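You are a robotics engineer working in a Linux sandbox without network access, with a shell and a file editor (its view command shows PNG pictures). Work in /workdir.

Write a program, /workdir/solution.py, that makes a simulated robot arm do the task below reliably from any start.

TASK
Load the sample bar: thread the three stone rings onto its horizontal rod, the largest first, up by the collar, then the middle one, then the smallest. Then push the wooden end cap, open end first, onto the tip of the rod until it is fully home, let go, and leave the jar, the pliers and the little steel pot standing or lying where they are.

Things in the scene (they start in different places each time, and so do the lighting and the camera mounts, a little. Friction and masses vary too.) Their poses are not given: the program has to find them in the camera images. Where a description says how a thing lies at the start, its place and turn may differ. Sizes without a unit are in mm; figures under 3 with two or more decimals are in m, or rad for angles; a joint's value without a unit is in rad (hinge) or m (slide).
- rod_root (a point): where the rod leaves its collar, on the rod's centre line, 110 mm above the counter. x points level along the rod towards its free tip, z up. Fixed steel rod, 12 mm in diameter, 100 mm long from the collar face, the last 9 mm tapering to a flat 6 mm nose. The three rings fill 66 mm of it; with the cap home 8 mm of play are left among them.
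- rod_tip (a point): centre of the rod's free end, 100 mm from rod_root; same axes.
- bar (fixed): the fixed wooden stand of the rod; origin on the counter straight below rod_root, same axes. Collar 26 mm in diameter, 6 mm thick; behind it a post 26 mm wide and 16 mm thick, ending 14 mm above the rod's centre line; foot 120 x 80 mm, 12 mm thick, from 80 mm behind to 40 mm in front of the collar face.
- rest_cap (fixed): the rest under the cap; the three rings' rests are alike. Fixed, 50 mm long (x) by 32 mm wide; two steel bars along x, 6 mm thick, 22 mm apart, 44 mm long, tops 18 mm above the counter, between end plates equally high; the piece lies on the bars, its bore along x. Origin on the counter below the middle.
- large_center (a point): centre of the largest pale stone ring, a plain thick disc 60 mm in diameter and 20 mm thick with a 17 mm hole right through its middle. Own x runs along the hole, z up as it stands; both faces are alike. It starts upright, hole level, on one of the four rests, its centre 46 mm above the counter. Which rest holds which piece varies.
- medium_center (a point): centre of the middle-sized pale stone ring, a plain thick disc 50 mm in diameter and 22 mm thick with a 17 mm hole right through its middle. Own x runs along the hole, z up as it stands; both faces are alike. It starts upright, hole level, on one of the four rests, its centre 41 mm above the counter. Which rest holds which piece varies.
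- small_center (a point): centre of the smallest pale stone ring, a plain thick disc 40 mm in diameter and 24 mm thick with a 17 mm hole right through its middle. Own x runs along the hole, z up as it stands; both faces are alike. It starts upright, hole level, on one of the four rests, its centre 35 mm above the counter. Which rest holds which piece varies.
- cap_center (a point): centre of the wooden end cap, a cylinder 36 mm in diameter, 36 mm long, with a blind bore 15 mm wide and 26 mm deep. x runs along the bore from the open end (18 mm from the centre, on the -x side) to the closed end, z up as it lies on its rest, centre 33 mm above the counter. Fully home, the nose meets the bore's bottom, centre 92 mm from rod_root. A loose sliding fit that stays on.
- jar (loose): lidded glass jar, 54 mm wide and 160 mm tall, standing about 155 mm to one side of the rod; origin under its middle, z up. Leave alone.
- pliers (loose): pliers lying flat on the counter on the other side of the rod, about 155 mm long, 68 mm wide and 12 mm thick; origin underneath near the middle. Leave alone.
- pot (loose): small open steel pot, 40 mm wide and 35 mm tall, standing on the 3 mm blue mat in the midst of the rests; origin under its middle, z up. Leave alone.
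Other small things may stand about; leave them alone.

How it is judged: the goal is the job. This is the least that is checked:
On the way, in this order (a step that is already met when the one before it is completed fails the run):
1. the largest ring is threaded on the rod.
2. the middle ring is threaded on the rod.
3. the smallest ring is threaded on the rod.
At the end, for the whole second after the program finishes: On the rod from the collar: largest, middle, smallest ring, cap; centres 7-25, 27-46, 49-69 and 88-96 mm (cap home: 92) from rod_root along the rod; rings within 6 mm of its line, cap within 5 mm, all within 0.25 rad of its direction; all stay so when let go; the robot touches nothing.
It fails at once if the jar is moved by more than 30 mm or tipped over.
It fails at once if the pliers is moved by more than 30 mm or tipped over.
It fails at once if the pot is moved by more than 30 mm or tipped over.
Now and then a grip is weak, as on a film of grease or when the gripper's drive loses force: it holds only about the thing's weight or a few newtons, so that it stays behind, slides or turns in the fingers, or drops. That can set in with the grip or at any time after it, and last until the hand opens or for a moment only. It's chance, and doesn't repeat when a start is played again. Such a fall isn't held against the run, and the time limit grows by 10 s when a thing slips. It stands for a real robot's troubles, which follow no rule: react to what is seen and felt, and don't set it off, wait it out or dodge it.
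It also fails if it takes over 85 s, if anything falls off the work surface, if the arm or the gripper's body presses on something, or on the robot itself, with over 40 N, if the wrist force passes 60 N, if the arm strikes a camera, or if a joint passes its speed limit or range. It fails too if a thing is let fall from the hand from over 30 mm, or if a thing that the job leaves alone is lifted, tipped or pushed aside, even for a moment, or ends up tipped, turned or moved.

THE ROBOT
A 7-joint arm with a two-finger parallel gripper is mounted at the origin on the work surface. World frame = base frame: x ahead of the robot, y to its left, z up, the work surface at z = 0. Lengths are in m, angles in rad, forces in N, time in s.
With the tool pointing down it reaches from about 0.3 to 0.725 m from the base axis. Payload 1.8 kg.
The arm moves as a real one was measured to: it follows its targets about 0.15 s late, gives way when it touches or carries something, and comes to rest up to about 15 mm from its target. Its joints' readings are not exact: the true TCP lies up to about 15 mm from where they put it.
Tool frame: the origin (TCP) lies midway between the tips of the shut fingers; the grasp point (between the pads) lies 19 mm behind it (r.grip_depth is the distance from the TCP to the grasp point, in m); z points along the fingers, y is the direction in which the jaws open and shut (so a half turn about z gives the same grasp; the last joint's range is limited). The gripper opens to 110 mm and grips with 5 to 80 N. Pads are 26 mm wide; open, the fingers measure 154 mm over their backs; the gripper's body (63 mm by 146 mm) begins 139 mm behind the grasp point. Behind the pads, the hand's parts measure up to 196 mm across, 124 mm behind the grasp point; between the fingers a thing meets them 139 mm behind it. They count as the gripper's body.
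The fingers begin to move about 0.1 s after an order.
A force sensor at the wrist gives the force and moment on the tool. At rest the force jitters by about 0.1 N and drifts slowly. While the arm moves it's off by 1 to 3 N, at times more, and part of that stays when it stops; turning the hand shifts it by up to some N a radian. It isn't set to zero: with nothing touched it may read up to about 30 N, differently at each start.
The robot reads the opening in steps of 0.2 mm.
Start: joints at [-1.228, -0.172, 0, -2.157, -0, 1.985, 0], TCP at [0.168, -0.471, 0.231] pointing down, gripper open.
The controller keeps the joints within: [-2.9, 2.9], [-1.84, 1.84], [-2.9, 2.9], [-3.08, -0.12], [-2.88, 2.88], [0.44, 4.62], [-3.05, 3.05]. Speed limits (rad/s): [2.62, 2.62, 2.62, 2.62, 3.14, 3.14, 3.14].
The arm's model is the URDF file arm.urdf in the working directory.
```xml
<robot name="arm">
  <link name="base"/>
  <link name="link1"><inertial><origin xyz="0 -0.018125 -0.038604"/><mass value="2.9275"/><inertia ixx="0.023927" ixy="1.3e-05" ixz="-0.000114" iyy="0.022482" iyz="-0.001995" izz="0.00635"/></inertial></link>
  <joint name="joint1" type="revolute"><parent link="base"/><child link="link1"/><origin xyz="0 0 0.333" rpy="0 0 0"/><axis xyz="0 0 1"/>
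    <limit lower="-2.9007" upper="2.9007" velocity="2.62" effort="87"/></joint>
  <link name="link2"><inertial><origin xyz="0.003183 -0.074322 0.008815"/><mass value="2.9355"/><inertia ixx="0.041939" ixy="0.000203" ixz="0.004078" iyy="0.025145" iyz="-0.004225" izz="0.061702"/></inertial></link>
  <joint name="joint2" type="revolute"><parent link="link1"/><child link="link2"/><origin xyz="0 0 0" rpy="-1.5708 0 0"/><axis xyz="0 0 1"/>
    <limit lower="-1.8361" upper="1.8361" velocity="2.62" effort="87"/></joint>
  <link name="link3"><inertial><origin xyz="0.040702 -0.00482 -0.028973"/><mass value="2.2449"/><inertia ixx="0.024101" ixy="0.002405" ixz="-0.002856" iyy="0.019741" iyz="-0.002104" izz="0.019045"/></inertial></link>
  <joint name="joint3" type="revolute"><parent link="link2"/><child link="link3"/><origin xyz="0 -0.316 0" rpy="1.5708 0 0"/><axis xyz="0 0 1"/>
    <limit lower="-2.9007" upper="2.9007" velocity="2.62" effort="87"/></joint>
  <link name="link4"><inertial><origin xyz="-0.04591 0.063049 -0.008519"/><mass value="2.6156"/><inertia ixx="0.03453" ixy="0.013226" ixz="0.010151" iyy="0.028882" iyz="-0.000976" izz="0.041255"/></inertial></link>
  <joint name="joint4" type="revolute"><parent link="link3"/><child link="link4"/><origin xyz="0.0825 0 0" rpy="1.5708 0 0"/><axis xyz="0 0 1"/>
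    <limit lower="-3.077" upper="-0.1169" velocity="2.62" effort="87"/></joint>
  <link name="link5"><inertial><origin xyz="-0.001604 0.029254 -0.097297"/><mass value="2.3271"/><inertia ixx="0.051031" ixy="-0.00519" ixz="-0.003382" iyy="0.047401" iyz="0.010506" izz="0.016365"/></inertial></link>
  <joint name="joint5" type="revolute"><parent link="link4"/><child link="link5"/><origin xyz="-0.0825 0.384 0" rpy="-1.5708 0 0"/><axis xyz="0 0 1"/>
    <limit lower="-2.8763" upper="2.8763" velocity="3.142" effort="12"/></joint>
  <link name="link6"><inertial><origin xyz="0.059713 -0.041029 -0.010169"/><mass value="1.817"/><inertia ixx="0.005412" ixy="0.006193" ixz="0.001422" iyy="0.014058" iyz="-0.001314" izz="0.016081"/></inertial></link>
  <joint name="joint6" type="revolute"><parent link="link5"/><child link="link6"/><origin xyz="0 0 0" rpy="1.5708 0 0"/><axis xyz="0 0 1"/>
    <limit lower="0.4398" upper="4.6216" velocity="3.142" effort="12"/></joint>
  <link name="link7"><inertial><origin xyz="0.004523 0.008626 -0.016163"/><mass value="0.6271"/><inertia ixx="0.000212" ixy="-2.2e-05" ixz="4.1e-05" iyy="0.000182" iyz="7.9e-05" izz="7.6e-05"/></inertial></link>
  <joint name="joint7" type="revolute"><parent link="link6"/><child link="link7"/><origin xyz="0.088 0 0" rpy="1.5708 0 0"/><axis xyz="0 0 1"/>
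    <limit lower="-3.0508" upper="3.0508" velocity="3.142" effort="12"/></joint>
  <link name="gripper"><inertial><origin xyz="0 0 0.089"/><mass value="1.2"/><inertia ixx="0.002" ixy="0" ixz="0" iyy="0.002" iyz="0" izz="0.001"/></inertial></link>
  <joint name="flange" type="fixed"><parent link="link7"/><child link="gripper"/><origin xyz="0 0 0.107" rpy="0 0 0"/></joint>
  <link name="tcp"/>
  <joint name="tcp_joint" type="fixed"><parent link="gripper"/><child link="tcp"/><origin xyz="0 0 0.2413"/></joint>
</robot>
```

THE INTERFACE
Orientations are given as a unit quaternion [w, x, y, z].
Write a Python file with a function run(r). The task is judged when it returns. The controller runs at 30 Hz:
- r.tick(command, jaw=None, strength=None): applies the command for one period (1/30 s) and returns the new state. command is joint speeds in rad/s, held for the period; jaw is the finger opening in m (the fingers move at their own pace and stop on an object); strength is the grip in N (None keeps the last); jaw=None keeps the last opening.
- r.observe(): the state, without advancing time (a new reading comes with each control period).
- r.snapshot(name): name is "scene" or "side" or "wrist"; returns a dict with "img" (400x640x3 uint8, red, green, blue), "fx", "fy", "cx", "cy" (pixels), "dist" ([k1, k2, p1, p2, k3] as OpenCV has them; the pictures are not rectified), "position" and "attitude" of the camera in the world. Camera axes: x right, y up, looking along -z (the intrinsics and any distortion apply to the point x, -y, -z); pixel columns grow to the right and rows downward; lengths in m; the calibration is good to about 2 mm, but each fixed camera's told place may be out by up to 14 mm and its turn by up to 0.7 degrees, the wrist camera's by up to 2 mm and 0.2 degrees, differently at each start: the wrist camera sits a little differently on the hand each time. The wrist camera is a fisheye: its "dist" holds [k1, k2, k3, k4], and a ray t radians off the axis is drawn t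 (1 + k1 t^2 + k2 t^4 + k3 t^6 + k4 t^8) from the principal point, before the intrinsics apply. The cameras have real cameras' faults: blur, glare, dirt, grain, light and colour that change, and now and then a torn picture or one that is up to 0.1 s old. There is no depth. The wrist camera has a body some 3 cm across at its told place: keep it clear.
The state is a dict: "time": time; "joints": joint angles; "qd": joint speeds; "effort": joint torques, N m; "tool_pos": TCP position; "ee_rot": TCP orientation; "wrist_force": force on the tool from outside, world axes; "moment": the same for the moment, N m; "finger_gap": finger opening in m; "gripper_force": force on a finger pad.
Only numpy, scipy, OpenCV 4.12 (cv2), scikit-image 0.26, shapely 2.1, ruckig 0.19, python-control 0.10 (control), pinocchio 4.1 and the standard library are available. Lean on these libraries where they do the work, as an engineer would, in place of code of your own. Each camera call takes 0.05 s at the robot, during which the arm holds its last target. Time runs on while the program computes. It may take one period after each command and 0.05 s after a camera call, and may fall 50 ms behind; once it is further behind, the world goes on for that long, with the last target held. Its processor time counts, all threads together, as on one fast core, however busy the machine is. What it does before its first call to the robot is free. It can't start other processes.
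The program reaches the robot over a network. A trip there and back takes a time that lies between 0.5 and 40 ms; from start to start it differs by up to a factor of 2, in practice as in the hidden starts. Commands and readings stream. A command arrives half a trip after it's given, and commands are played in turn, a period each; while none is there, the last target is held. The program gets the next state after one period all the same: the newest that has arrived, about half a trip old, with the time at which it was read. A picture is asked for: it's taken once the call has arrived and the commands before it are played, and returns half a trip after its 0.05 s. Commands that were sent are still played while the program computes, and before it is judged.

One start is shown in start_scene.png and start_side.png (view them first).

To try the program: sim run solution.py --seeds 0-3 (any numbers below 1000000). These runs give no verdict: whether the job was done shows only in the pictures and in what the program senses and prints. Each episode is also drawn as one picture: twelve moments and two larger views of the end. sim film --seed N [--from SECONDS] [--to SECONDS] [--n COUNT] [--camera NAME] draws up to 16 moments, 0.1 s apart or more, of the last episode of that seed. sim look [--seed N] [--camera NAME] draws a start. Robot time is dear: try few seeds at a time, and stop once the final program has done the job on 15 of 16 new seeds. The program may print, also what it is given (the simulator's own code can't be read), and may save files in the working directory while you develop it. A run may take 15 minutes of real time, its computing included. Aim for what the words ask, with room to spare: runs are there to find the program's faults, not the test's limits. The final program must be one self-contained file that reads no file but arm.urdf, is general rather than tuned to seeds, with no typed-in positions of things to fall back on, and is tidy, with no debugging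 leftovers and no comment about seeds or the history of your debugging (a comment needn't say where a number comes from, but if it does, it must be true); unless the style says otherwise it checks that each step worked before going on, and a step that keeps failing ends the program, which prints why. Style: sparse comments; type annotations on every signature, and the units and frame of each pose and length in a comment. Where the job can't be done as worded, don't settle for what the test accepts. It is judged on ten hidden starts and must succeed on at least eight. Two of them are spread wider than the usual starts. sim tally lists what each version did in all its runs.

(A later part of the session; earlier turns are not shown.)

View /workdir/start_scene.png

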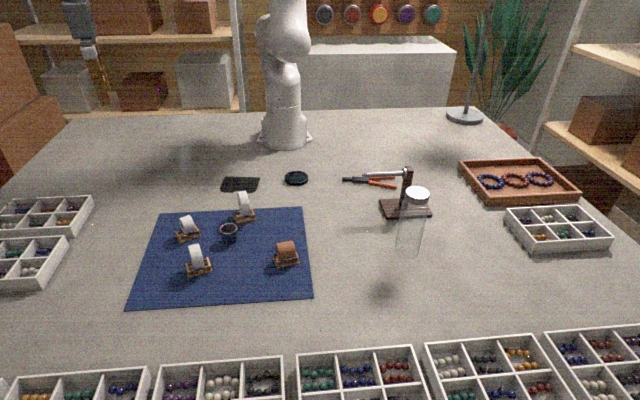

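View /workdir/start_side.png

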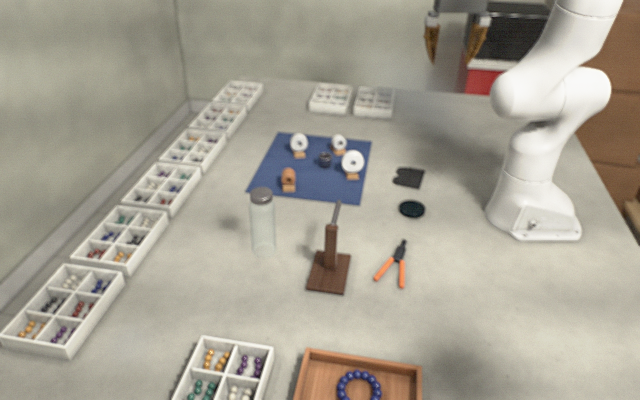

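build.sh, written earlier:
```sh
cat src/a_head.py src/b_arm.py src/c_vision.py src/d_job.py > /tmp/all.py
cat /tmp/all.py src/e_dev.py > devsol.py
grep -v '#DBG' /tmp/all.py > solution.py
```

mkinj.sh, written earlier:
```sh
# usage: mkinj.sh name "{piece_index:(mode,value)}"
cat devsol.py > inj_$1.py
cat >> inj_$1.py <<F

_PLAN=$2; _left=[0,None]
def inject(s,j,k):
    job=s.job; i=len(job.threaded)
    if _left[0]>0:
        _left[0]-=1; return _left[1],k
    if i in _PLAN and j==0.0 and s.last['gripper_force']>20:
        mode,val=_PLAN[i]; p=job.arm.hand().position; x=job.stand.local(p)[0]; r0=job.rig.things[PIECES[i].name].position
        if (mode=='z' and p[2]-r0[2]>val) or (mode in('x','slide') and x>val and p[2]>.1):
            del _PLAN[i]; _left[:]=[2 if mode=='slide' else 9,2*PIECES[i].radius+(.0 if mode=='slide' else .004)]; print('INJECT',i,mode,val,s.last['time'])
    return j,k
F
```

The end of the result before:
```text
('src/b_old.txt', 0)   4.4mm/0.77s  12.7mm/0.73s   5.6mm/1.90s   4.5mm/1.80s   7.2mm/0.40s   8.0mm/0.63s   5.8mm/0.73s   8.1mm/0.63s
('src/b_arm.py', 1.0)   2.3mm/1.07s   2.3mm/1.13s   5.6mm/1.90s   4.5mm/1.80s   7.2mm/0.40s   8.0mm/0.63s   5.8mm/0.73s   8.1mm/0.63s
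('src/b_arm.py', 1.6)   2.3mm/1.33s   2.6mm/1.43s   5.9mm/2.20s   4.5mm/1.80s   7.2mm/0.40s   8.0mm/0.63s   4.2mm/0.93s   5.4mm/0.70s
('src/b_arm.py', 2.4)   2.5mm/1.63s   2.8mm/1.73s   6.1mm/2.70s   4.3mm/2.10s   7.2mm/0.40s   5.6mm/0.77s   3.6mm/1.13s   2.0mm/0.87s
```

```bash
cd /workdir && cat src/b_arm.py && cat build.sh
```

```bash
cd /workdir && cat src/a_head.py src/d_job.py
```

```text
# Approximate model of the arm's own impedance control and of its joints.
JOINT_STIFFNESS = np.array([40, 30, 50, 25, 35, 25, 10.0])  # N m/rad
JOINT_DAMPING = np.array([5.5, 6.5, 5.5, 6, 3.2, 2.2, 1.2])  # N m s/rad
FLANGE_STIFFNESS = np.repeat([750.0, 15.0], 3)  # N/m, N m/rad
FLANGE_DAMPING = np.repeat([37.0, 2.0], 3)  # N s/m, N m s/rad
FRICTION = np.array([0.9, 1.45, 0.8, 0.75, 0.75, 0.85, 0.36])  # N m
ARMATURE = np.array([0.2, 0.3, 0.15, 0.15, 0.05, 0.05, 0.045])  # kg m^2
JOINT_LOW = np.array([-2.9, -1.84, -2.9, -3.08, -2.88, 0.44, -3.05]) + 0.04  # rad
JOINT_HIGH = np.array([2.9, 1.84, 2.9, -0.12, 2.88, 4.62, 3.05]) - 0.04  # rad
JOINT_SPEED = np.array([2.62, 2.62, 2.62, 2.62, 3.14, 3.14, 3.14])  # rad/s
FLIP = np.diag([1.0, -1.0, -1.0])


def ease(u: Array | float) -> Array:
    u = np.clip(u, 0.0, 1.0)
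    return u**3 * (10 - 15 * u + 6 * u * u)


class Arm:
    """Tracks a hand pose [x, y, z, yaw, pitch] of the grasp point (m, rad, world).

    With pitch 0 the fingers point down and the tool's x axis, the camera's side, has heading yaw.
    """

    def __init__(self, robot: Any) -> None:
        self.model = pin.buildModelFromUrdf("arm.urdf")
        self.model.armature[:] = ARMATURE
        tcp = self.model.frames[self.model.getFrameId("tcp")]
        grasp = tcp.placement * pin.SE3(np.eye(3), -robot.grip_depth * UP)
        self.grasp_frame = self.model.addFrame(
            pin.Frame("grasp", tcp.parentJoint, grasp, pin.FrameType.OP_FRAME))
        self.flange_frame = self.model.getFrameId("gripper")
        self.data = self.model.createData()
        self.robot = robot
        self.state = robot.observe()
        self.target = self.state["joints"].copy()
        self.plan = deque([self.target.copy()] * 4, maxlen=4)
        self.offsets = np.zeros(7)  # rad, true joint angles less their readings
        self.blend = np.zeros(7)  # rad, the offsets as eased into the motion
        self.trim = np.array([0, -0.7, 0, 0.4, 0, 0, 0.0])  # N m, integral term
        self.forces = deque([self.state["wrist_force"]], maxlen=8)
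        self.pose = np.r_[self.hand().position, self.hand().yaw, 0.0]
        self.stride = np.zeros(5)  # the pose's latest change
        self.jaw: float | None = None  # m
        self.strength: float | None = None

    def forward(self, joints: Array) -> Pose:
        """The hand's frame in the world: at the grasp point (m), z towards the wrist."""
        pin.framesForwardKinematics(self.model, self.data, joints)
        frame = self.data.oMf[self.grasp_frame]
        return Pose(frame.translation.copy(), frame.rotation @ FLIP)

    def hand(self) -> Pose:
        """Where the hand is now (m, world)."""
        return self.forward(self.state["joints"] + self.offsets)

    def jacobian(self, joints: Array, frame: int) -> Array:
        return pin.computeFrameJacobian(self.model, self.data, joints, frame, pin.LOCAL_WORLD_ALIGNED)

    def solve(self, pose: Array, joints: Array) -> Array:
        """Joint angles near the given ones for a hand pose, with joint 3 drawn towards zero."""
        goal = turn(pose[3], pose[4])
        for _ in range(3):
            hand = self.forward(joints + self.blend)
            jac = self.jacobian(joints, self.grasp_frame)
            inverse = jac.T @ np.linalg.inv(jac @ jac.T + 1e-5 * np.eye(6))
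            error = np.r_[pose[:3] - hand.position, pin.log3(goal @ hand.rotation.T)]
            relax = -joints[2] * np.eye(7)[2]
            joints = joints + inverse @ error + relax - inverse @ (jac @ relax)
        return np.clip(joints, JOINT_LOW, JOINT_HIGH)

    def step(self, pose: Array, learn: bool = True) -> None:
        """One period towards a hand pose, offsetting the target to cancel lag and friction."""
        self.stride, self.pose = pose - self.pose, pose.copy()
        self.blend += np.clip(0.25 * (self.offsets - self.blend), -0.002, 0.002)
        self.plan.append(self.solve(pose, self.plan[-1]))
        after, now, before = self.plan[-1], self.plan[-2], self.plan[-3]
        speed, accel = (after - before) / (2 * DT), (after - 2 * now + before) / DT**2
        error = 0.7 * before + 0.3 * self.plan[-4] - self.state["joints"]
        jac = self.jacobian(now, self.flange_frame)
        stiffness = np.diag(JOINT_STIFFNESS) + jac.T @ (FLANGE_STIFFNESS[:, None] * jac)
        damping = np.diag(JOINT_DAMPING) + jac.T @ (FLANGE_DAMPING[:, None] * jac)
        if learn:
            self.trim = np.clip(self.trim + 2.5 * DT * stiffness @ np.clip(error, -0.004, 0.004), -3, 3)
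        torque = (damping @ speed + pin.crba(self.model, self.data, now) @ np.clip(accel, -8, 8) + self.trim
                  + 0.88 * FRICTION * np.tanh((speed + 12 * error) / 0.006))
        target = np.clip(now + 0.4 * error + np.linalg.solve(stiffness, torque), JOINT_LOW, JOINT_HIGH)
        command = (target - self.target) / DT
        command /= max(1.0, np.max(np.abs(command) / (0.78 * JOINT_SPEED)))
        self.target += command * DT
        self.state = self.robot.tick(command, self.jaw, self.strength)
        self.forces.append(self.state["wrist_force"])

    def force(self, count: int = 3) -> Array:
        """Mean of the latest wrist force readings (N, world), not zeroed."""
        return np.mean(list(self.forces)[-count:], axis=0)

    def hold(self, seconds: float, learn: bool = True) -> None:
        for _ in range(round(seconds / DT)):
            self.step(self.pose, learn)

    def stop(self) -> None:
        """Brakes smoothly from a move that was cut short."""
        stride = self.stride
        for share in np.linspace(1, 0, 7)[1:]:
            self.step(self.pose + share * stride, learn=False)

    def settle(self, tolerance: float, patience: float = 0.7) -> None:
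        """Waits, up to patience (s), until the hand is at rest within tolerance (m) of its pose."""
        trail = [self.hand().position]
        for _ in range(round(patience / DT)):
            self.step(self.pose)
            trail.append(self.hand().position)
            if (len(trail) > 3 and np.linalg.norm(trail[-1] - trail[-4]) < 0.0004
                    and np.linalg.norm(trail[-1] - self.pose[:3]) < tolerance):
                return

    def sweeps(self, start: Array, legs: Array) -> Array:
        """For each leg from a hand pose, the turn (rad) of the heavy joints at its most demanding stretch."""
        joints = [self.plan[-1]]
        for pose in start + np.cumsum(np.repeat(legs / 6, 6, axis=0), axis=0):
            joints.append(self.solve(pose, joints[-1]))
        return np.minimum(6 * np.abs(np.diff(joints, axis=0))[:, :4].reshape(len(legs), -1).max(axis=1), 3.0)

    def move(self, *poses: Array, speed: float = 0.45, stop: Callable[[], bool] | None = None) -> bool:
        """Moves through hand poses, rounding the corners, at speed (m/s) or as the joints allow.

        Returns False if stop() cut it short.
        """
        start = self.pose.copy()
        legs = np.diff([start, *poses], axis=0)
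        lengths, angles = np.linalg.norm(legs[:, :3], axis=1), np.linalg.norm(legs[:, 3:], axis=1)
        times = np.max([1.875 * lengths / speed, np.sqrt(5.8 * lengths / (3.5 * speed)), 0.95 * angles,
                        np.sqrt(angles), np.sqrt(SW * self.sweeps(start, legs)), np.full(len(legs), 0.25)], axis=0)
        begins = np.r_[0, np.cumsum(times[:-1] - 0.45 * np.minimum(times[:-1], times[1:]))]
        clock, rate = 0.0, 1.0
        while clock < begins[-1] + times[-1]:
            clock += rate * DT
            self.step(start + ease((clock - begins) / times) @ legs)
            share = np.max(np.abs(self.plan[-1] - self.plan[-2]) / (DT * JOINT_SPEED))
            rate = np.clip(rate * 0.6 / max(share, 1e-6), 0.3, min(1.0, rate + 0.05))
            if stop is not None and stop():
                return False
        return True


cat src/a_head.py src/b_arm.py src/c_vision.py src/d_job.py > /tmp/all.py
cat /tmp/all.py src/e_dev.py > devsol.py
grep -v '#DBG' /tmp/all.py > solution.py
```

```text
"""Threads three stone rings and an end cap onto the rod of a sample bar.

Lengths are in m, angles in rad, forces in N, times in s. "World" is the robot's base frame.
Everything is found with the wrist camera, by fitting known shapes to the pictures' edges. The same
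fits, of things whose heights are known, calibrate the joint readings and the camera's mount.
"""
from collections import deque
from collections.abc import Callable, Iterable, Sequence
from dataclasses import dataclass
from functools import cached_property
from typing import Any

import cv2
import numpy as np
import pinocchio as pin
from scipy.optimize import least_squares, linear_sum_assignment
from scipy.spatial.transform import Rotation
from shapely import LineString, Point

cv2.setNumThreads(1)
Array = np.ndarray
DT = 1 / 30  # s
UP = np.array([0.0, 0.0, 1.0])


class Failure(Exception):
    """A step that did not work."""


def turn(yaw: float, pitch: float = 0.0) -> Array:
    """Rotation whose x axis has this heading and dips by pitch (rad, world)."""
    return Rotation.from_euler("ZY", [yaw, pitch]).as_matrix()


def wrap(angle: float) -> float:
    return (angle + np.pi) % (2 * np.pi) - np.pi


@dataclass(frozen=True)
class Pose:
    """A frame in its parent, the world unless said otherwise: position in m, and rotation."""
    position: Array
    rotation: Array

    @property
    def axis(self) -> Array:
        return self.rotation[:, 0]

    @property
    def yaw(self) -> float:
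        return float(np.arctan2(self.axis[1], self.axis[0]))

    @property
    def pitch(self) -> float:
        return float(np.arctan2(-self.axis[2], np.hypot(*self.axis[:2])))

    def world(self, points: Array | Sequence[float]) -> Array:
        return np.asarray(points) @ self.rotation.T + self.position

    def local(self, points: Array) -> Array:
        return (points - self.position) @ self.rotation

    def compose(self, other: "Pose") -> "Pose":
        return Pose(self.world(other.position), self.rotation @ other.rotation)

    def shifted(self, x: float, y: float = 0.0, z: float = 0.0) -> "Pose":
        """This frame moved along its own axes (m)."""
        return Pose(self.world([x, y, z]), self.rotation)

    def relative(self, other: "Pose") -> "Pose":
        return Pose(self.local(other.position), self.rotation.T @ other.rotation)


GRIP = 40.0  # N
JAW_MARGIN = 0.022  # m, opening beyond a piece's diameter
TRAVEL_HEIGHT = 0.13  # m, world, of the grasp point: a carried piece clears those on the rests
LOOK_HEIGHT = 0.22  # m, world, of the grasp point: a carried piece clears the jar
BODY_HEIGHT = 0.124  # m, of the hand's wide parts over the grasp point
SEEN = 0.38  # least score of a match that is believed
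STRAY_SEEN = 0.6  # the same for a piece that may be anywhere
BORE_SEEN = 0.06  # least bore evidence at the cap's open end
ENTERED = 0.016  # m past the rod's tip: a leading face this far is on the rod
# Viewpoints (m, world x and y of the grasp point) over the right and the left half of the arm's reach.
RIGHT_VIEWS = ((0.53, -0.27), (0.48, -0.22), (0.59, -0.32), (0.53, -0.15))
LEFT_VIEWS = ((0.52, 0.12), (0.58, 0.18), (0.45, 0.15), (0.52, 0.04))


class Slip(Exception):
    """The piece is not, or no longer, in the hand."""


def hand_pose(frame: Pose, x: float, y: float, z: float) -> Array:
    """Hand pose (m, rad, world) pointing down, offset from a frame along its heading, sideways and up."""
    return np.r_[frame.position + turn(frame.yaw) @ [x, y, z], frame.yaw, 0.0]


def placing(frame: Pose, held: Pose, x: float = 0.0, y: float = 0.0, z: float = 0.0) -> Array:
    """Hand pose (m, rad, world) that lines a held piece up with a level frame, its centre at x, y, z (m) in it."""
    return np.r_[frame.world([x, y, z]) - turn(frame.yaw, -held.pitch) @ held.position, frame.yaw, -held.pitch]


def raised(pose: Array, height: float) -> Array:
    """A hand pose at no less than this height (m, world)."""
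    return np.r_[pose[:2], max(pose[2], height), pose[3:]]


def backed(pose: Array, distance: float) -> Array:
    """A hand pose drawn back along the fingers by distance (m)."""
    return np.r_[pose[:3] + distance * turn(*pose[3:])[:, 2], pose[3:]]


def reachable(pose: Array) -> Array:
    """The same hand pose, its yaw counted from the arm's bearing as the last joint needs it."""
    bearing = np.arctan2(pose[1], pose[0])
    return np.r_[pose[:3], bearing + wrap(pose[3] - bearing), pose[4]]


def overreach(pose: Array) -> float:
    """How far (m) a hand pose puts the wrist outside the band in which the arm moves well."""
    radius = np.hypot(*backed(pose, 0.33)[:2])
    return max(0.0, radius - 0.73, 0.33 - radius)


def overhead(place: Array | Sequence[float], height: float) -> Array:
    """Hand pose (m, rad, world) pointing down from this height, as near to x, y as the arm reaches."""
    radius = np.hypot(*place)
    return np.r_[np.multiply(place, np.clip(radius, 0.33, 0.7) / radius), height, np.pi / 2, 0.0]


def oblique(pose: Pose) -> Array:
    """Hand pose (m, rad, world) from which the camera sees a level piece's leading face."""
    start = reachable(hand_pose(pose, 0, 0, 0))
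    bearing = np.arctan2(start[1], start[0])
    yaws = np.linspace(start[3], bearing + np.copysign(np.pi / 2, start[3] - bearing), 12)
    return min((backed(np.r_[pose.position, yaw, 0.4], 0.19) for yaw in yaws), key=overreach)


def reversed_pose(pose: Pose) -> Pose:
    return pose.compose(Pose(np.zeros(3), turn(np.pi)))


class Job:
    """The steps of the task.

    "held" is a piece's pose in the hand's frame, "grasp" a hand pose in the world, and every other pose is
    in the world too (m, rad). "side" and "lift" are offsets (m) along y and z of the stand's frame.
    """

    def __init__(self, robot: Any) -> None:
        self.robot = robot
        self.arm = Arm(robot)
        self.rig = Rig(self.arm)
        self.jar: Array | None = None  # m, world
        self.first_views: list[View] = []
        self.threaded: dict[Piece, Pose] = {}

    @property
    def stand(self) -> Pose:
        return self.rig.things["stand"]

    @cached_property
    def pot(self) -> Array:
        """World position (m) of the pot's rim."""
        return find_pot(self.first_views[0], np.array([self.rig.things[piece.name].position for piece in PIECES]))

    def look(self, tolerance: float = 0.004) -> View:
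        """A wrist picture, taken at rest within tolerance (m) of the hand's pose."""
        self.arm.settle(tolerance)
        return View(self.robot.snapshot("wrist"), self.arm.state, self.rig)

    def neighbours(self, piece: Piece) -> list[Placed]:
        return [(other.shape, pose) for other, pose in self.threaded.items() if other is not piece]

    def covers(self, piece: Piece) -> list[Placed]:
        """What may hide a piece on the rod: the collar, the post and the other pieces."""
        return [(STAND[2:4], self.stand), *self.neighbours(piece)]

    # Finding things

    def survey(self) -> None:
        """Finds the pieces, the stand and the jar, and calibrates the arm on them."""
        tries = []
        for place in RIGHT_VIEWS:
            self.arm.move(np.r_[place, LOOK_HEIGHT, np.pi / 2, 0.12], speed=0.7)
            view = self.look()
            found = find_on_rests(view)
            print("found",[(p.name,round(m.score,2),m.pose.position.round(3),round(m.pose.yaw,2)) for p,m in found.items()]) #DBG
            worst = min(found[piece].score if piece in found else 0.0 for piece in PIECES)
            tries.append((worst, view, found))
            if worst > 0.62:
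                break
        worst, view, found = max(tries, key=lambda entry: entry[0])
        if worst < 0.5:
            raise Failure("the four pieces are not all to be seen on their rests")
        self.first_views.append(view)
        for piece, match in found.items():
            self.rig.things[piece.name] = Pose(np.r_[match.pose.position[:2], piece.rest_height],
                                               turn(match.pose.yaw % np.pi))
            self.note_on_rest(piece, view)

        for place in LEFT_VIEWS:
            self.arm.move(overhead(place, LOOK_HEIGHT), speed=0.6)
            view = self.look()
            match = find_stand(view)
            print("stand",round(match.score,2),match.pose.position.round(3),round(match.pose.yaw,2)) #DBG
            if match.score > SEEN + 0.04:
                break
        else:
            raise Failure("the stand is not to be seen")
        self.first_views.append(view)
        self.rig.things["stand"] = Pose(np.r_[match.pose.position[:2], ROD_HEIGHT], turn(match.pose.yaw))
        self.rig.note("stand", view, match, 0.005)
        for side in (0.075, -0.065):
            self.measure_stand(side)
        for view in self.first_views:
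            view.place(self.rig)
        self.jar = find_jar(self.first_views[1:], self.stand)
        print("jar",self.stand.local(self.jar).round(3)) #DBG

    def measure_stand(self, side: float) -> None:
        """Adds a view of the stand from this far (m) to the side of the rod."""
        for along in (0.0, 0.03, -0.03):
            self.arm.move(hand_pose(self.stand, along, side, 0.09))
            view = self.look()
            match = fit_stand(view, self.stand)
            print(" cal",round(match.score,2),(self.stand.local(match.pose.position)*1e3).round(1)) #DBG
            if match.score > SEEN:
                self.first_views.append(view)
                self.rig.note("stand", view, match, 0.004)
                self.rig.solve()
                return
        raise Failure("the stand cannot be measured")

    def note_on_rest(self, piece: Piece, view: View) -> bool:
        match = fit(view, piece.shape, self.rig.things[piece.name], [0.004, 0.004, 0.002, 1e-4, 0.02, 0.08])
        print(" rest",round(match.score,2),(self.rig.things[piece.name].relative(match.pose).position*1e3).round(1)) #DBG
        if match.score > SEEN:
            self.rig.note(piece.name, view, match, 0.008)
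        return match.score > SEEN

    def find_on_rod(self, piece: Piece, expected: float) -> Pose | None:
        """Looks for a piece hanging on the rod, first at the expected depth (m past the tip)."""
        deepest = min(piece.home, expected + 0.012)
        for depths in ([min(expected, piece.home)], np.arange(deepest, -0.01, -0.005)):
            view = self.look()
            match = best(fit(view, piece.shape, self.stand.shifted(depth, 0, 0.006 - max(piece.holes)),
                             [0.003, 0.001, 3e-4, 1e-4, 0.04, 0.04], self.covers(piece), reach=4) for depth in depths)
            print(" on rod",round(match.score,2),(self.stand.local(match.pose.position)*1e3).round(1),round(match.pose.pitch,2),"t",self.arm.state["time"]) #DBG
            if match.score > SEEN:
                return match.pose
        return None

    def rest_at(self, point: Array) -> Pose | None:
        """The starting pose of the piece whose rest is at a world point (m), if there is one."""
        poses = (self.rig.things[piece.name] for piece in PIECES)
        return next((pose for pose in poses if np.linalg.norm((point - pose.position)[:2]) < 0.028), None)

    def match_stray(self, piece: Piece, view: View, point: Array) -> Match:
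        """The best match near a world point (m) for a piece that is on a rest or has fallen."""
        fallen = upright(point, GROUND + piece.radius) + on_end(piece, point, GROUND)
        matches = [match_piece(view, piece, fallen, False)]
        rest = self.rest_at(point)
        if rest is not None:
            if np.linalg.norm((matches[0].pose.position - rest.position)[:2]) < 0.018:
                matches.clear()
            seated = Pose(np.r_[rest.position[:2], piece.rest_height], rest.rotation)
            matches += [match_piece(view, piece, [seated], True),
                        match_piece(view, piece, on_end(piece, point, REST_TOP), False)]
        plain = 0.14 if piece is CAP else 0.09
        return best(Match(match.pose, match.score - 3 * max(0.0, mottling(view, piece, match.pose) - plain))
                    for match in matches)

    def search(self, piece: Piece, near: Array) -> Pose:
        """Finds a piece that has left the hand near a world point (m)."""
        known = [self.pot] + [self.rig.things[other.name].position for other in PIECES[PIECES.index(piece) + 1:]]
        middle = self.stand.world([-0.06, 0, 0])[:2] - [0, 0.08]
        for place in (near[:2] - [0, 0.08], middle, RIGHT_VIEWS[0], (0.38, -0.08), (0.66, -0.05), LEFT_VIEWS[1]):
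            self.travel(overhead(place, LOOK_HEIGHT), LOOK_HEIGHT)
            view = self.look()
            points = [point for point in piece_blobs(view, piece, 0.025, fill_holes=True)
                      if all(np.linalg.norm((point - other)[:2]) > 0.03 for other in known)]
            matches = ranked(self.match_stray(piece, view, point) for point in points[:8])
            print(" search",[(round(m.score,2),m.pose.position.round(3),round(m.pose.pitch,2)) for m in matches],"t",self.arm.state["time"]) #DBG
            for match in matches:
                if match.score > STRAY_SEEN and self.is_new(piece, match, view):
                    return match.pose
        raise Failure(f"the {piece.name} is nowhere to be seen")

    def is_new(self, piece: Piece, match: Match, view: View) -> bool:
        """False for a match to something else: a threaded ring, or a thing that was there from the start."""
        centre = match.pose.position
        if any(ring.shape[0].hides(pose.local(view.camera.position), pose.local(centre[None]))[0]
               for ring, pose in self.threaded.items()):
            return False
        if self.rest_at(centre) is not None:
            return True
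        before = best(match_piece(old, piece, [match.pose], False) for old in self.first_views)
        return before.score < 0.8 * match.score

    def open_end_leading(self, pose: Pose) -> Pose:
        """The pose of the cap lying on its side, turned end for end if its bore is at the other end."""
        ends = []
        for end in (pose, reversed_pose(pose)):
            self.travel(oblique(end))
            view = self.look()
            evidence = bore_evidence(view, fit(view, CAP.shape, end, [0.004, 0.004, 0.002, 1e-4, 0.02, 0.08]).pose)
            print(" bore",round(evidence,2)) #DBG
            ends.append((evidence, end))
            if evidence > BORE_SEEN:
                break
        return max(ends, key=lambda entry: entry[0])[1]

    # Moving

    def route(self, goal: Array, height: float = TRAVEL_HEIGHT) -> list[Array]:
        """Hand poses (m, rad, world) to a goal at no less than height (m), higher past the jar or the stand."""
        start, goal = self.arm.pose, reachable(goal)
        way = LineString([start[:2], goal[:2]])
        if way.distance(Point(self.stand.world([0.07, 0, 0])[:2])) < 0.115:
            height = max(height, 0.175)
        if way.distance(Point(self.jar[:2])) < 0.11:
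            height = max(height, LOOK_HEIGHT)
< truncated lines 323-391 >
...art, 0, 0, 0.05))
        for _ in range(3):
            view = self.look()
            if self.note_on_rest(piece, view):
                self.rig.solve()
                view.place(self.rig)
                spread = [0.002, 0.002, 1e-4, 1e-4, 1e-3, 0.05]
                pose = fit(view, piece.shape, self.rig.things[piece.name], spread, reach=3).pose
                if pose.axis @ start.axis < 0:
                    pose = reversed_pose(pose)
                near_jar = np.linalg.norm((pose.position - self.jar)[:2]) < 0.14
                lowest = JAR_HEIGHT - BODY_HEIGHT + 0.005 if near_jar else 0.0
                return self.take(piece, pose, raised(hand_pose(pose, 0, 0, 0), lowest))
        raise Slip(f"the {piece.name} is not on its rest")

    def grasp_for(self, piece: Piece, pose: Pose, yaw: float) -> Array:
        """Hand pose (m, rad, world) across a piece's diameter, tilted part of the way if its bore is steep."""
        dip = np.arctan2(-pose.axis[2], pose.axis @ turn(yaw)[:, 0])
        pitch = dip - np.clip(dip, -0.75, 0.95)
        tips_below = self.robot.grip_depth * np.cos(pitch) + 0.011 * abs(np.sin(pitch))
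        back = max(0.0, tips_below + 0.004 - piece.height(pose.pitch)) / max(np.cos(pitch), 0.5)
        return reachable(backed(np.r_[pose.position, yaw, pitch], back))

    def collides(self, piece: Piece, grasp: Array) -> bool:
        """Whether the open hand would touch the jar, the pot or the stand at a hand pose."""
        half = piece.radius + JAW_MARGIN / 2
        fingers = [(x, side * (half + 0.25 * (z + 0.02)), z)
                   for x in (-0.013, 0, 0.013) for side in (-1, 1) for z in np.arange(-0.02, 0.12, 0.015)]
        body = [(x, y, z) for x in (-0.032, 0, 0.032) for y in np.linspace(-0.09, 0.09, 9) for z in (BODY_HEIGHT, 0.16)]
        camera = (0.095, -0.018, 0.19)
        points = Pose(grasp[:3], turn(*grasp[3:])).world([*fingers, *body, camera])
        for top, radius in ((self.jar, JAR_RADIUS + 0.015), (self.pot, POT_RADIUS + 0.006)):
            if ((np.linalg.norm((points - top)[:, :2], axis=1) < radius) & (points[:, 2] < top[2] + 0.008)).any():
                return True
        x, y, z = self.stand.local(points).T
        girth = 0.038 if self.threaded else 0.022
        return bool(((x > -0.01) & (x < 0.13) & (np.abs(y) < girth) & (z < girth) & ((z > -girth) | (x > 0.095))).any())

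    def grasp_cost(self, piece: Piece, pose: Pose, grasp: Array, view: View) -> float:
        """Grows with a grasp's misfit, its awkwardness and the clutter under the fingertips."""
        misfit = abs(pose.axis @ turn(grasp[3])[:, 1])
        if misfit > 0.2 or abs(grasp[4]) > 0.95 or self.collides(piece, grasp):
            return np.inf
        half = piece.radius + JAW_MARGIN / 2
        tips = [(x, side * y, 0) for x in np.linspace(-0.014, 0.014, 9) + np.linspace(0, 0.035 * np.sin(grasp[4]), 9)
                for y in np.linspace(half - 0.004, half + 0.012, 6) for side in (-1, 1)]
        colours = pick(view.image, view.project(Pose(np.r_[pose.position[:2], 0.012], turn(grasp[3])).world(tips)))
        tints = colours / (colours.sum(axis=1)[:, None] + 0.1)
        clutter = sum(weight * np.abs(values - np.median(values, axis=0)).mean()
                      for weight, values in ((48, tints), (2, colours)))
        swing = abs(grasp[3] - np.arctan2(grasp[1], grasp[0]))
        return (clutter + 2 * misfit + 20 * overreach(grasp) + 5 * max(0.0, swing - 2.5)
                + 0.15 * abs(grasp[3] - self.stand.yaw))

    def supported(self, piece: Piece, view: View, pose: Pose) -> Pose:
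        """Refits a stray piece at the height that its support gives it, unless it seems to lie higher."""
        free = fit(view, piece.shape, pose, [0.01, 0.01, 0.01, 1e-4, 0.2, 0.2]).pose
        height = GROUND + piece.height(free.pitch)
        if self.rest_at(free.position) is not None and abs(free.pitch) < 0.2:
            height = min(height, piece.rest_height, key=lambda option: abs(option - free.position[2]))
        print(" support",free.position.round(4),round(free.pitch,2),height) #DBG
        if free.position[2] > height + 0.008:
            return free
        return Pose(view.ground(view.project(free.position[None]), height)[0], free.rotation)

    def take_stray(self, piece: Piece, near: Array) -> Pose:
        """Finds and grips a piece that left the hand near a world point (m); returns it as held."""
        pose = self.search(piece, near)
        self.travel(overhead(pose.position[:2] - [0, 0.04], 0.195))
        view = self.look()
        match = self.match_stray(piece, view, pose.position)
        print(" stray",round(match.score,2),match.pose.position.round(4),round(match.pose.yaw,2),round(match.pose.pitch,2)) #DBG
        if match.score < STRAY_SEEN:
            raise Slip(f"the {piece.name} is not where it was seen")
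        pose = self.supported(piece, view, match.pose)
        low, high = sorted((pose, reversed_pose(pose)), key=lambda end: end.axis[2])
        if abs(pose.pitch) > 0.8:
            ends = [high if piece is CAP and bore_evidence(view, high) > BORE_SEEN else low]
        else:
            ends = [self.open_end_leading(low if low.yaw > 0 else high)] if piece is CAP else [low, high]
        options = [(end, self.grasp_for(piece, end, end.yaw + angle))
                   for end in ends for angle in np.arange(0, 6.2, np.pi / 12)]
        pose, grasp = min(options, key=lambda option: self.grasp_cost(piece, *option, view))
        print(" grasp",pose.position.round(4),grasp.round(3),round(self.grasp_cost(piece,pose,grasp,view),2),"t",self.arm.state["time"]) #DBG
        if np.isinf(self.grasp_cost(piece, pose, grasp, view)) or overreach(grasp) > 0.035:
            raise Failure(f"the {piece.name} lies where the hand cannot take it safely")
        self.travel(raised(grasp, pose.position[2] + 0.07))
        return self.take(piece, pose, grasp)

    def take_on_rod(self, piece: Piece, pose: Pose) -> Pose:
        self.arm.jaw = 2 * piece.radius + JAW_MARGIN
        grasp = hand_pose(self.stand, *self.stand.local(pose.position))
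        self.travel(backed(grasp, 0.055))
        return self.take(piece, Pose(pose.position, self.stand.rotation), grasp)

    def put_back(self, piece: Piece, held: Pose) -> None:
        """Sets a held piece down on its rest."""
        pose = placing(self.rig.things[piece.name], held, z=0.002)
        self.arm.move(*self.route(raised(pose, pose[2] + 0.04)), speed=0.35)
        self.descend(pose)

    # Threading

    def measure_held(self, piece: Piece, held: Pose, view: View) -> Pose:
        """Updates a held piece from a picture."""
        self.check_grip(piece)
        spread = [0.003, 0.002, 0.003, 1e-4, 0.03, 0.02]
        match = fit(view, piece.shape, view.hand.compose(held), spread, self.covers(piece), reach=4)
        if match.score < 0.58:
            slips = [Pose(held.position + [x, 0, z], turn(0, held.pitch + pitch))
                     for x, z in ((0, 0), (0, -0.012), (-0.008, 0)) for pitch in (-0.6, -0.3, 0, 0.3, 0.6)]
            spread = [0.004, 0.002, 0.006, 1e-4, 0.12, 0.02]
            shifted = best(fit(view, piece.shape, view.hand.compose(slip), spread, self.covers(piece))
                           for slip in slips)
            print("  wide",round(match.score,2),round(shifted.score,2)) #DBG
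            if shifted.score > match.score + 0.12:
                match = shifted
        seen = view.hand.relative(match.pose)
        print(" held",round(match.score,2),(held.position*1e3).round(1),(seen.position*1e3).round(1),round(held.pitch,3),round(seen.pitch,3)) #DBG
        if match.score < 0.35:
            return held
        # A picture tells the direction of the piece well and its distance poorly.
        ray = seen.position - view.mount.position
        noise = 0.0003**2 * np.eye(3) + 0.003**2 * np.outer(ray, ray) / (ray @ ray)
        change = seen.position - held.position
        prior = np.diag([0.0007, 0.002, 0.0005])**2
        if change @ np.linalg.solve(prior + noise, change) > 9:
            print(f"the {piece.name} has shifted in the fingers")
            prior = np.diag([0.005, 0.002, 0.008])**2
        pitch = seen.pitch if abs(seen.pitch - held.pitch) > 0.06 else held.pitch
        return Pose(held.position + prior @ np.linalg.solve(prior + noise, change), turn(0.0, pitch))

    def measure_rod(self, piece: Piece, held: Pose, view: View, calibrate: bool) -> float:
        """How far (m) to the side the rod appears from where it is believed to be."""
        covers = [*self.neighbours(piece), (piece.shape, view.hand.compose(held))]
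        if calibrate:
            match = fit(view, STAND, self.stand, [0.003, 0.003, 0.002, 0.006, 0.006, 0.01], covers, reach=5)
            if match.score > SEEN:
                self.rig.note("stand", view, match, 0.004)
                self.rig.solve()
                view.place(self.rig)
        match = fit(view, STAND, self.stand, [0.001, 0.002, 1e-4, 0.003, 0.002, 0.004], covers, reach=4)
        print(" rod",round(match.score,2),(self.stand.local(match.pose.position)*1e3).round(1),(self.rig.errors[1:7]*1e3).round(0)) #DBG
        return float(self.stand.local(match.pose.position)[1]) if match.score > 0.35 else 0.0

    def depth(self, held: Pose) -> float:
        """How far (m) a held piece's centre is past the rod's tip."""
        return float(self.stand.local(self.arm.hand().world(held.position))[0])

    def goal(self, piece: Piece) -> float:
        """Depth (m) for a piece; a ring stops where the pads, which are wider, would meet the one before."""
        if piece in (RINGS[0], CAP):
            return piece.home
        before = RINGS[RINGS.index(piece) - 1]
        face = self.stand.local(self.threaded[before].position)[0] - before.length / 2
        return float(np.clip(face - 0.0135, piece.home - 0.004, piece.home - 0.002))

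    def push(self, piece: Piece, held: Pose, side: float = 0.0, lift: float = 0.0) -> float:
        """Slides a held piece along the rod, yielding sideways, until it is there or stopped; returns its depth (m)."""
        goal = self.goal(piece) + (0.012 if piece is CAP else 0.0)
        zero = self.arm.force(5)
        place = np.array([self.depth(held), side, lift])  # m, stand's frame
        speed = 0.0
        peak=np.zeros(3) #DBG
        while place[0] < goal:
            self.check_grip(piece)
            force = (self.arm.force() - zero) @ self.stand.rotation
            peak=np.maximum(peak,abs(force)) #DBG
            if force[0] < -5 or np.linalg.norm(force) > 12:
                break
            entering = place[0] + piece.length / 2 < 0.012
            wanted = 0.03 if entering or piece is CAP else min(0.08, 0.02 + 3 * (goal - place[0]))
            speed += np.clip(wanted - speed, -0.3 * DT, 0.3 * DT)
            place += DT * np.r_[speed, 0.004 * (force[1:] - np.clip(force[1:], -1.2, 1.2))]
            self.arm.step(placing(self.stand, held, *place), learn=np.linalg.norm(force) < 1.5)
        self.arm.hold(0.1, learn=False)
        reached = self.depth(held)
        print(" push",round(reached*1e3,1),(place*1e3).round(1),"peak",peak.round(1),"at",(self.stand.local(self.arm.hand().world(held.position))*1e3).round(1)) #DBG
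        if place[0] > reached + 0.002:
            self.arm.move(placing(self.stand, held, reached + 0.001, *place[1:]), speed=0.1)
        return reached

    def thread(self, piece: Piece, held: Pose) -> float:
        """Brings a held piece onto the rod; returns its depth (m)."""
        ready = -piece.length / 2 - 0.016
        lane = np.clip(self.stand.local(self.arm.pose[:3])[0], -0.11, ready - 0.03)
        self.carry(piece, *self.route(placing(self.stand, held, lane, 0, 0.02)), placing(self.stand, held, ready))
        for attempt, lift in enumerate((0.0, 0.0, 0.004, -0.004)):
            view = self.look(0.002)
            held = self.measure_held(piece, held, view)
            side = self.measure_rod(piece, held, view, calibrate=attempt == 0)
            self.carry(piece, placing(self.stand, held, ready + 0.009, side, lift), speed=0.1)
            self.arm.settle(0.0008, 0.4)
            if self.push(piece, held, side, lift) + piece.length / 2 > ENTERED:
                held = self.measure_held(piece, held, self.look())
                if self.depth(held) + piece.length / 2 > ENTERED:
                    return self.depth(held)
            print(f"the {piece.name} did not go onto the rod")
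            self.carry(piece, placing(self.stand, held, ready), speed=0.1)
        self.put_back(piece, held)
        raise Slip(f"the {piece.name} is back on its rest")

    def load(self, piece: Piece) -> None:
        """Puts a piece in its place on the rod, taking it up again from wherever it gets left."""
        hanging: Pose | None = None
        near = self.rig.things[piece.name].position
        for attempt in range(5):
            try:
                if hanging is not None:
                    depth = self.push(piece, self.take_on_rod(piece, hanging))
                else:
                    depth = self.thread(piece, self.take_stray(piece, near) if attempt else self.take_from_rest(piece))
            except Slip as slip:
                print(slip)
                print("  t",self.arm.state["time"]) #DBG
                self.arm.stop()
                depth = self.stand.local(self.arm.hand().position)[0]
            near = self.arm.hand().position
            self.release(piece)
            hanging = None
            if np.all(np.abs(self.stand.local(near) - [0.04, 0, 0]) < [0.06, 0.03, 0.04]):
                self.arm.move(backed(self.arm.pose, 0.055), speed=0.3)
                hanging = self.find_on_rod(piece, depth)
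            if hanging is not None:
                short = self.goal(piece) - self.stand.local(hanging.position)[0]
                if short < (0.0032 if piece is CAP else 0.006):
                    self.threaded[piece] = hanging
                    return
                print(f"the {piece.name} is {1000 * short:.0f} mm short of its place")
        raise Failure(f"the {piece.name} is not in its place after five tries")

    def inspect(self) -> None:
        """Checks that every piece is still on the rod, and reports where."""
        for piece, last in self.threaded.items():
            pose = self.find_on_rod(piece, self.stand.local(last.position)[0])
            if pose is None:
                raise Failure(f"the {piece.name} is no longer to be seen on the rod")
            distance = ROD_LENGTH - self.stand.local(pose.position)[0]  # m
            print(f"{piece.name}: centre {1000 * distance:.1f} mm from the collar")


def run(r: Any) -> None:
    job = Job(r)
    try:
        job.survey()
        for piece in PIECES:
            job.load(piece)
        job.inspect()
    except Failure as failure:
        print(f"Stopped: {failure}.")
    else:
        print("Done: the three rings and the cap are on the rod.")
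```

```bash
cd /workdir && sed -n 245,325p src/d_job.py; cat mkinj.sh; cat t11.py
```

```text
        way = LineString([start[:2], goal[:2]])
        if way.distance(Point(self.stand.world([0.07, 0, 0])[:2])) < 0.115:
            height = max(height, 0.175)
        if way.distance(Point(self.jar[:2])) < 0.11:
            height = max(height, LOOK_HEIGHT)
        if max(abs(start[4]), abs(goal[4])) > 0.45:
            height = max(height, LOOK_HEIGHT + 0.02)
        poses = [raised(start, height)] if start[2] < height - 0.012 else []
        if abs(goal[3] - start[3]) > 1.2 and max(abs(start[4]), abs(goal[4])) > 0.3:
            poses.append(raised((start + goal) / 2 * [1, 1, 1, 1, 0], height))  # upright through a wide turn
        if goal[2] < height - 0.012:
            poses.append(raised(goal, height))
        return [*poses, goal]

    def travel(self, goal: Array, height: float = TRAVEL_HEIGHT) -> None:
        """Moves the empty hand to a hand pose (m, rad, world) at no less than height (m)."""
        self.arm.move(*self.route(goal, height), speed=0.55)

    def lost(self, piece: Piece) -> bool:
        return self.arm.state["finger_gap"] < 2 * piece.radius - 0.014

    def check_grip(self, piece: Piece) -> None:
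        if self.lost(piece):
            raise Slip(f"the {piece.name} is not in the hand")

    def carry(self, piece: Piece, *poses: Array, speed: float = 0.35) -> None:
        """Moves a held piece through hand poses (m, rad, world); speed in m/s."""
        zero = self.arm.force()
        arrived = self.arm.move(*poses, speed=speed,
                                stop=lambda: self.lost(piece) or np.linalg.norm(self.arm.force(2) - zero) > 20)
        self.check_grip(piece)
        if not arrived:
            raise Failure(f"the hand snagged while carrying the {piece.name}")

    def descend(self, pose: Array) -> bool:
        """Lowers the hand to a pose (m, rad, world); False if it met something on the way and drew back."""
        zero = self.arm.force()
        if not self.arm.move(reachable(pose), speed=0.15, stop=lambda: np.linalg.norm(self.arm.force() - zero) > 7):
            self.arm.move(backed(self.arm.pose, 0.01), speed=0.2)
            return False
        self.arm.settle(0.001)
        return True

    # Gripping

    def release(self, piece: Piece) -> None:
        self.arm.jaw = 2 * piece.radius + JAW_MARGIN
        self.arm.hold(0.3, learn=False)

    def take(self, piece: Piece, pose: Pose, grasp: Array) -> Pose:
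        """Lowers the hand and shuts it on a piece, afresh if the pads feel slack; returns the piece as held."""
        if not self.descend(grasp):
            raise Slip(f"the fingers met something beside the {piece.name}")
        for tries_left in (2, 1, 0):
            self.arm.jaw, self.arm.strength = 0.0, GRIP
            self.arm.hold(0.4, learn=False)
            print(" grip",round(self.arm.state["finger_gap"],4),round(self.arm.state["gripper_force"],1)) #DBG
            if not -0.009 < self.arm.state["finger_gap"] - 2 * piece.radius < 0.003:
                raise Slip(f"the fingers did not shut on the {piece.name}")
            if self.arm.state["gripper_force"] > GRIP / 2 or not tries_left:
                break
            print(f"the grip on the {piece.name} is slack")
            self.release(piece)
        held = self.arm.hand().relative(pose)
        return Pose(held.position * [1, 0, 1], turn(0.0, np.arctan2(-held.axis[2], held.axis[0])))

    def take_from_rest(self, piece: Piece) -> Pose:
        self.arm.jaw = 2 * piece.radius + JAW_MARGIN
        start = self.rig.things[piece.name]
        if piece is CAP:
            start = self.open_end_leading(start)
        elif start.yaw % (2 * np.pi) - np.arctan2(start.position[1], start.position[0]) > 2.8:
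            start = reversed_pose(start)  # the last joint would be near its limit
        self.travel(hand_pose(start, 0, 0, 0.05))
        for _ in range(3):
            view = self.look()
            if self.note_on_rest(piece, view):
                self.rig.solve()
                view.place(self.rig)
                spread = [0.002, 0.002, 1e-4, 1e-4, 1e-3, 0.05]
                pose = fit(view, piece.shape, self.rig.things[piece.name], spread, reach=3).pose
# usage: mkinj.sh name "{piece_index:(mode,value)}"
cat devsol.py > inj_$1.py
cat >> inj_$1.py <<F

_PLAN=$2; _left=[0,None]
def inject(s,j,k):
    job=s.job; i=len(job.threaded)
    if _left[0]>0:
        _left[0]-=1; return _left[1],k
    if i in _PLAN and j==0.0 and s.last['gripper_force']>20:
        mode,val=_PLAN[i]; p=job.arm.hand().position; x=job.stand.local(p)[0]; r0=job.rig.things[PIECES[i].name].position
        if (mode=='stay' and job.arm.stride[2]>1e-5 and job.arm.stride[2]<.003) or (mode=='z' and p[2]-r0[2]>val) or (mode in('x','slide') and x>val and p[2]>.1):
            del _PLAN[i]; _left[:]=[2 if mode=='slide' else 9,2*PIECES[i].radius+(.002 if mode=='slide' else .008)]; print('INJECT',i,mode,val,s.last['time'])
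    return j,k
F
import sys
from multiprocessing import Pool
from surro import Sur
H=open('src/a_head.py').read()
def trial(arg):
    src,SW=arg; g={'SW':SW,'__name__':'__main__'}; exec(H+open(src).read(),g); np=g['np']; out=[]
    for A,B,sp in (([.56,.235,.2],[.695,.27,.2],.45),([.59,.28,.2],[.70,.31,.2],.45),([.70,.31,.2],[.5,-.2,.2],.55),([.5,.2,.18],[.66,-.3,.13],.55),([.66,-.3,.13],[.66,-.3,.08],.55),([.5,-.1,.22],[.5,-.1,.09],.55),([.42,.2,.2],[.56,.2,.2],.45),([.65,-.32,.22],[.65,-.32,.09],.55)):
        s=Sur(.075); a=g['Arm'](s); a.move(np.r_[A,1.6,0],speed=.25); a.hold(.4); tr=[]; t=s.t
        a.move(np.r_[B,1.6,0],speed=sp,stop=lambda:tr.append(a.hand().position) or False); t=s.t-t
        for i in range(12): a.hold(1/30); tr.append(a.hand().position)
        from shapely import LineString
        A,B=np.array(A),np.array(B); u=B-A; k=np.clip((np.array(tr)-A)@u/(u@u),0,1); out.append(f'{1e3*np.linalg.norm(tr-(A+k[:,None]*u),axis=1).max():5.1f}mm/{t:.2f}s')
    return arg,out
if __name__=='__main__':
    for r in Pool(4).map(trial,[('src/b_old.txt',0),('src/b_arm.py',1.),('src/b_arm.py',1.6),('src/b_arm.py',2.4)]): print(r[0],*r[1])
```

```bash
cd /workdir && python3 - <<'E'
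p='src/b_arm.py'; s=open(p).read()
s=s.replace("np.sqrt(SW * self.sweeps(start, legs))","np.sqrt(1.3 * self.sweeps(start, legs))")
s=s.replace("""        times = np.max([1.875 * lengths / speed, np.sqrt(5.8 * lengths / (3.5 * speed)), 0.95 * angles,
                        np.sqrt(angles), np.sqrt(1.3 * self.sweeps(start, legs)), np.full(len(legs), 0.25)], axis=0)
""","""        times = np.max([1.875 * lengths / speed, np.sqrt(5.8 * lengths / (3.5 * speed)), 0.95 * angles, np.sqrt(angles),
                        np.sqrt(1.3 * self.sweeps(start, legs)), np.full(len(legs), 0.25)], axis=0)
""")
open(p,'w').write(s)
p='src/d_job.py'; s=open(p).read()
s=s.replace("""            self.arm.move(hand_pose(self.stand, along, side, 0.09))
""","""            pose = hand_pose(self.stand, along, side, LOOK_HEIGHT - ROD_HEIGHT)
            pose[:2] *= min(1.0, 0.69 / np.hypot(*pose[:2]))
            self.arm.move(pose, speed=0.35)
""")
open(p,'w').write(s)
E
sh build.sh; awk 'length>120' solution.py; sim run devsol.py --seeds 41,42 2>&1 | cut -c1-170 | tail -130
```

```text
seed 41: ran (58.51 s, 1.02 s of it while the program computed)
  peaks (forces smoothed over 0.04 s; joint_speed as a share of its limit): {'wrist_N': 8.7, 'joint_speed': 0.44}
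  printed:
    log 207130237
    found [('cap', 0.8, array([ 0.511, -0.162,  0.035]), 1.15), ('largest ring', 0.84, array([ 0.536, -0.248,  0.048]), 1.71), ('middle ring', 0.92, array([ 0.539, -0.074
     rest 0.79 [-0.2  0.3  0.5]
     rest 0.86 [-0.2  0.1  0.6]
     rest 0.83 [ 0.1 -0.   0.2]
     rest 0.93 [0.  0.2 0.2]
    stand 0.46 [0.624 0.249 0.114] 1.83
     cal 0.61 [-1.1 -5.9  6.1]
     cal 0.64 [ 2.6  0.3 -0.2]
    jar [ 0.02  -0.155  0.05 ]
     rest 0.77 [-1.2  2.2  2.2]
     grip 0.0572 40.0
     held 0.8 [ 0.3  0.  -0. ] [0.1 1.6 1. ] -0.001 -0.009
     rod 0.6 [ 0.6 -0.4  0. ] [ 9.  1.  8. 29. -9.  9.]
     push 88.9 [90.3 -0.3 -0.1] peak [2.6 1.4 1.5] at [88.9  0.5 -0.7]
     held 0.71 [-0.2  1.7  0.1] [0.1 1.6 1.8] -0.001 -0.01
     on rod 0.67 [89.5  1.6 -2.5] -0.0 t 20.425
     rest 0.8 [ 0.6  5.5 -0.1]
     grip 0.0471 42.1
     held 0.75 [ 0.3  0.  -0.2] [-0.1  1.7 -1.5] -0.001 0.004
     rod 0.63 [-0.1 -0.2 -0. ] [ 19.   2.  20.  27. -11.  -1.]
     push 66.3 [66.9 -0.2  0. ] peak [1.1 0.4 0.6] at [66.3 -0.3  0. ]
     held 0.72 [ 0.3  1.6 -0.3] [-0.6  1.9 -2.8] -0.001 -0.018
     on rod 0.67 [67.1  0.5 -2.5] 0.03 t 31.4
     rest 0.76 [-1.9  0.1  1.4]
     grip 0.0368 43.3
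     held 0.7 [0.2 0.  0.3] [ 0.2 -0.3  0.5] -0.001 0.009
     rod 0.65 [-0.3 -0.  -0. ] [ 16.  -0.  14.  26. -11.  -3.]
     push 43.2 [44.4 -0.   0. ] peak [0.9 0.4 0.4] at [43.2  0.2  0.1]
     held 0.71 [ 0.1 -0.2  0.3] [-1.2 -1.2 -2.4] -0.001 -0.022
     on rod 0.75 [43.4  0.6 -2.5] -0.02 t 43.675
     bore 0.34
     rest 0.67 [-0.4 -0.5  0.5]
     grip 0.0324 40.0
     held 0.68 [0.1 0.  0.2] [-0.6  0.8 -0.6] -0.001 0.009
     rod 0.64 [-0.3 -0.1 -0. ] [ 16.  -1.  14.  25. -10.  -3.]
     push 7.8 [14.7 -0.1  0. ] peak [5.3 0.3 0.4] at [ 7.8 -0.2  0.2]
     held 0.59 [-0.2  0.7  0.3] [-0.1  0.6  0.1] -0.001 0.002
     on rod 0.73 [ 6.   0.1 -1.5] -0.06 t 56.5417
     on rod 0.91 [89.8  0.  -2.5] 0.0 t 56.7
    largest ring: centre 10.2 mm from the collar
     on rod 0.87 [68.6 -0.2 -2.4] 0.02 t 56.85
    middle ring: centre 31.4 mm from the collar
     on rod 0.59 [42.7  0.2 -2.5] -0.0 t 57.0
    smallest ring: centre 57.3 mm from the collar
     on rod 0.72 [ 5.9  0.  -1.5] -0.06 t 57.1583
    cap: centre 94.1 mm from the collar
    Done: the three rings and the cap are on the rod.
seed 42: ran (57.58 s, 1.08 s of it while the program computed)
  peaks (forces smoothed over 0.04 s; joint_speed as a share of its limit): {'wrist_N': 9.44, 'joint_speed': 0.51}
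  printed:
    log 207132289
    found [('cap', 0.68, array([ 0.632, -0.106,  0.032]), 1.28), ('largest ring', 0.92, array([ 0.486, -0.037,  0.047]), 1.98), ('middle ring', 0.75, array([ 0.646, -0.20
     rest 0.59 [-0.1  0.3  0.2]
     rest 0.83 [ 0.2 -0.   0.4]
     rest 0.77 [ 0.3  0.1 -0.5]
     rest 0.73 [-0.3 -0.2  0.6]
    stand 0.46 [0.57  0.249 0.112] 1.72
     cal 0.5 [-0.2 -0.3 -5.6]
     cal 0.55 [-1.   2.1  2.1]
    jar [ 0.038 -0.155  0.05 ]
     rest 0.78 [-2.7  2.4 -0.3]
     grip 0.0572 40.4
     held 0.75 [ 0.4 -0.   0.1] [-0.4  1.9 -2.2] -0.001 -0.009
     rod 0.52 [-1.   0.1 -0. ] [ 5. -0. -2. 26. -5. -6.]
     push 88.3 [90.2  0.1  0. ] peak [2.  0.5 0.6] at [88.3  0.2 -0.2]
     held 0.6 [0.4 1.6 0. ] [-0.8  1.7 -2.7] -0.001 -0.008
     on rod 0.71 [88.7  0.2 -2.5] 0.0 t 18.4583
     rest 0.77 [-1.   1.2 -1.8]
     grip 0.0471 46.5
     held 0.73 [0.4 0.  0.4] [-1.2  1.4 -3.6] -0.0 -0.005
     rod 0.58 [-0.6  0.  -0. ] [ 4. -1. -2. 24. -7. -3.]
     push 67.2 [67.3  0.   0. ] peak [1.4 0.6 0.7] at [67.2 -0.4  0.2]
     held 0.74 [0.3 1.  0.3] [ 0.4  1.4 -0.3] -0.0 0.011
     on rod 0.77 [67.5  0.1 -2.5] -0.0 t 30.3333
     rest 0.76 [0.5 0.7 0.1]
     grip 0.0376 9.3
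    the grip on the smallest ring is slack
     grip 0.0352 40.7
     held 0.67 [-0.2  0.   0.3] [-0.9  0.  -0.7] 0.0 -0.0
     rod 0.49 [0.7 0.1 0. ] [ 4. -3. -3. 25. -7. -4.]
     push 44.4 [43.6  0.1  0. ] peak [0.9 0.6 0.4] at [44.4 -0.3  0. ]
     held 0.74 [-0.5 -0.1  0.3] [ 0.4 -0.6  1.6] 0.0 0.017
     on rod 0.78 [44.4  0.2 -2.5] -0.0 t 43.4167
     bore 0.28
     rest 0.61 [0.7 0.5 0.8]
     grip 0.0314 40.0
     held 0.59 [-0.1 -0.   0.5] [-1.5  0.2 -3.9] 0.0 0.031
     rod 0.59 [-0.6  0.  -0. ] [ 2. -3. -4. 24. -8. -4.]
     push 8.3 [15.   0.   1.4] peak [5.1 0.5 2. ] at [ 8.3 -0.5  1.7]
      wide 0.47 0.54
     held 0.47 [ 0.1 -0.2  0.3] [ 0.4 -0.2 -0.8] 0.0 -0.01
     on rod 0.7 [ 5.7  0.1 -1.5] -0.08 t 55.55
     on rod 0.79 [89.1 -0.5 -2.5] -0.0 t 55.7667
    largest ring: centre 10.9 mm from the collar
     on rod 0.85 [67.8 -0.4 -2.5] 0.03 t 55.925
    middle ring: centre 32.2 mm from the collar
     on rod 0.67 [44.6  0.1 -2.5] 0.0 t 56.075
    smallest ring: centre 55.4 mm from the collar
     on rod 0.72 [ 5.7  0.1 -1.5] -0.08 t 56.225
    cap: centre 94.3 mm from the collar
    Done: the three rings and the cap are on the rod.
seed 41 drawn, picture: /workdir/pics/film_53_41.png
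seed 42 drawn, picture: /workdir/pics/film_53_42.png
2 run
```

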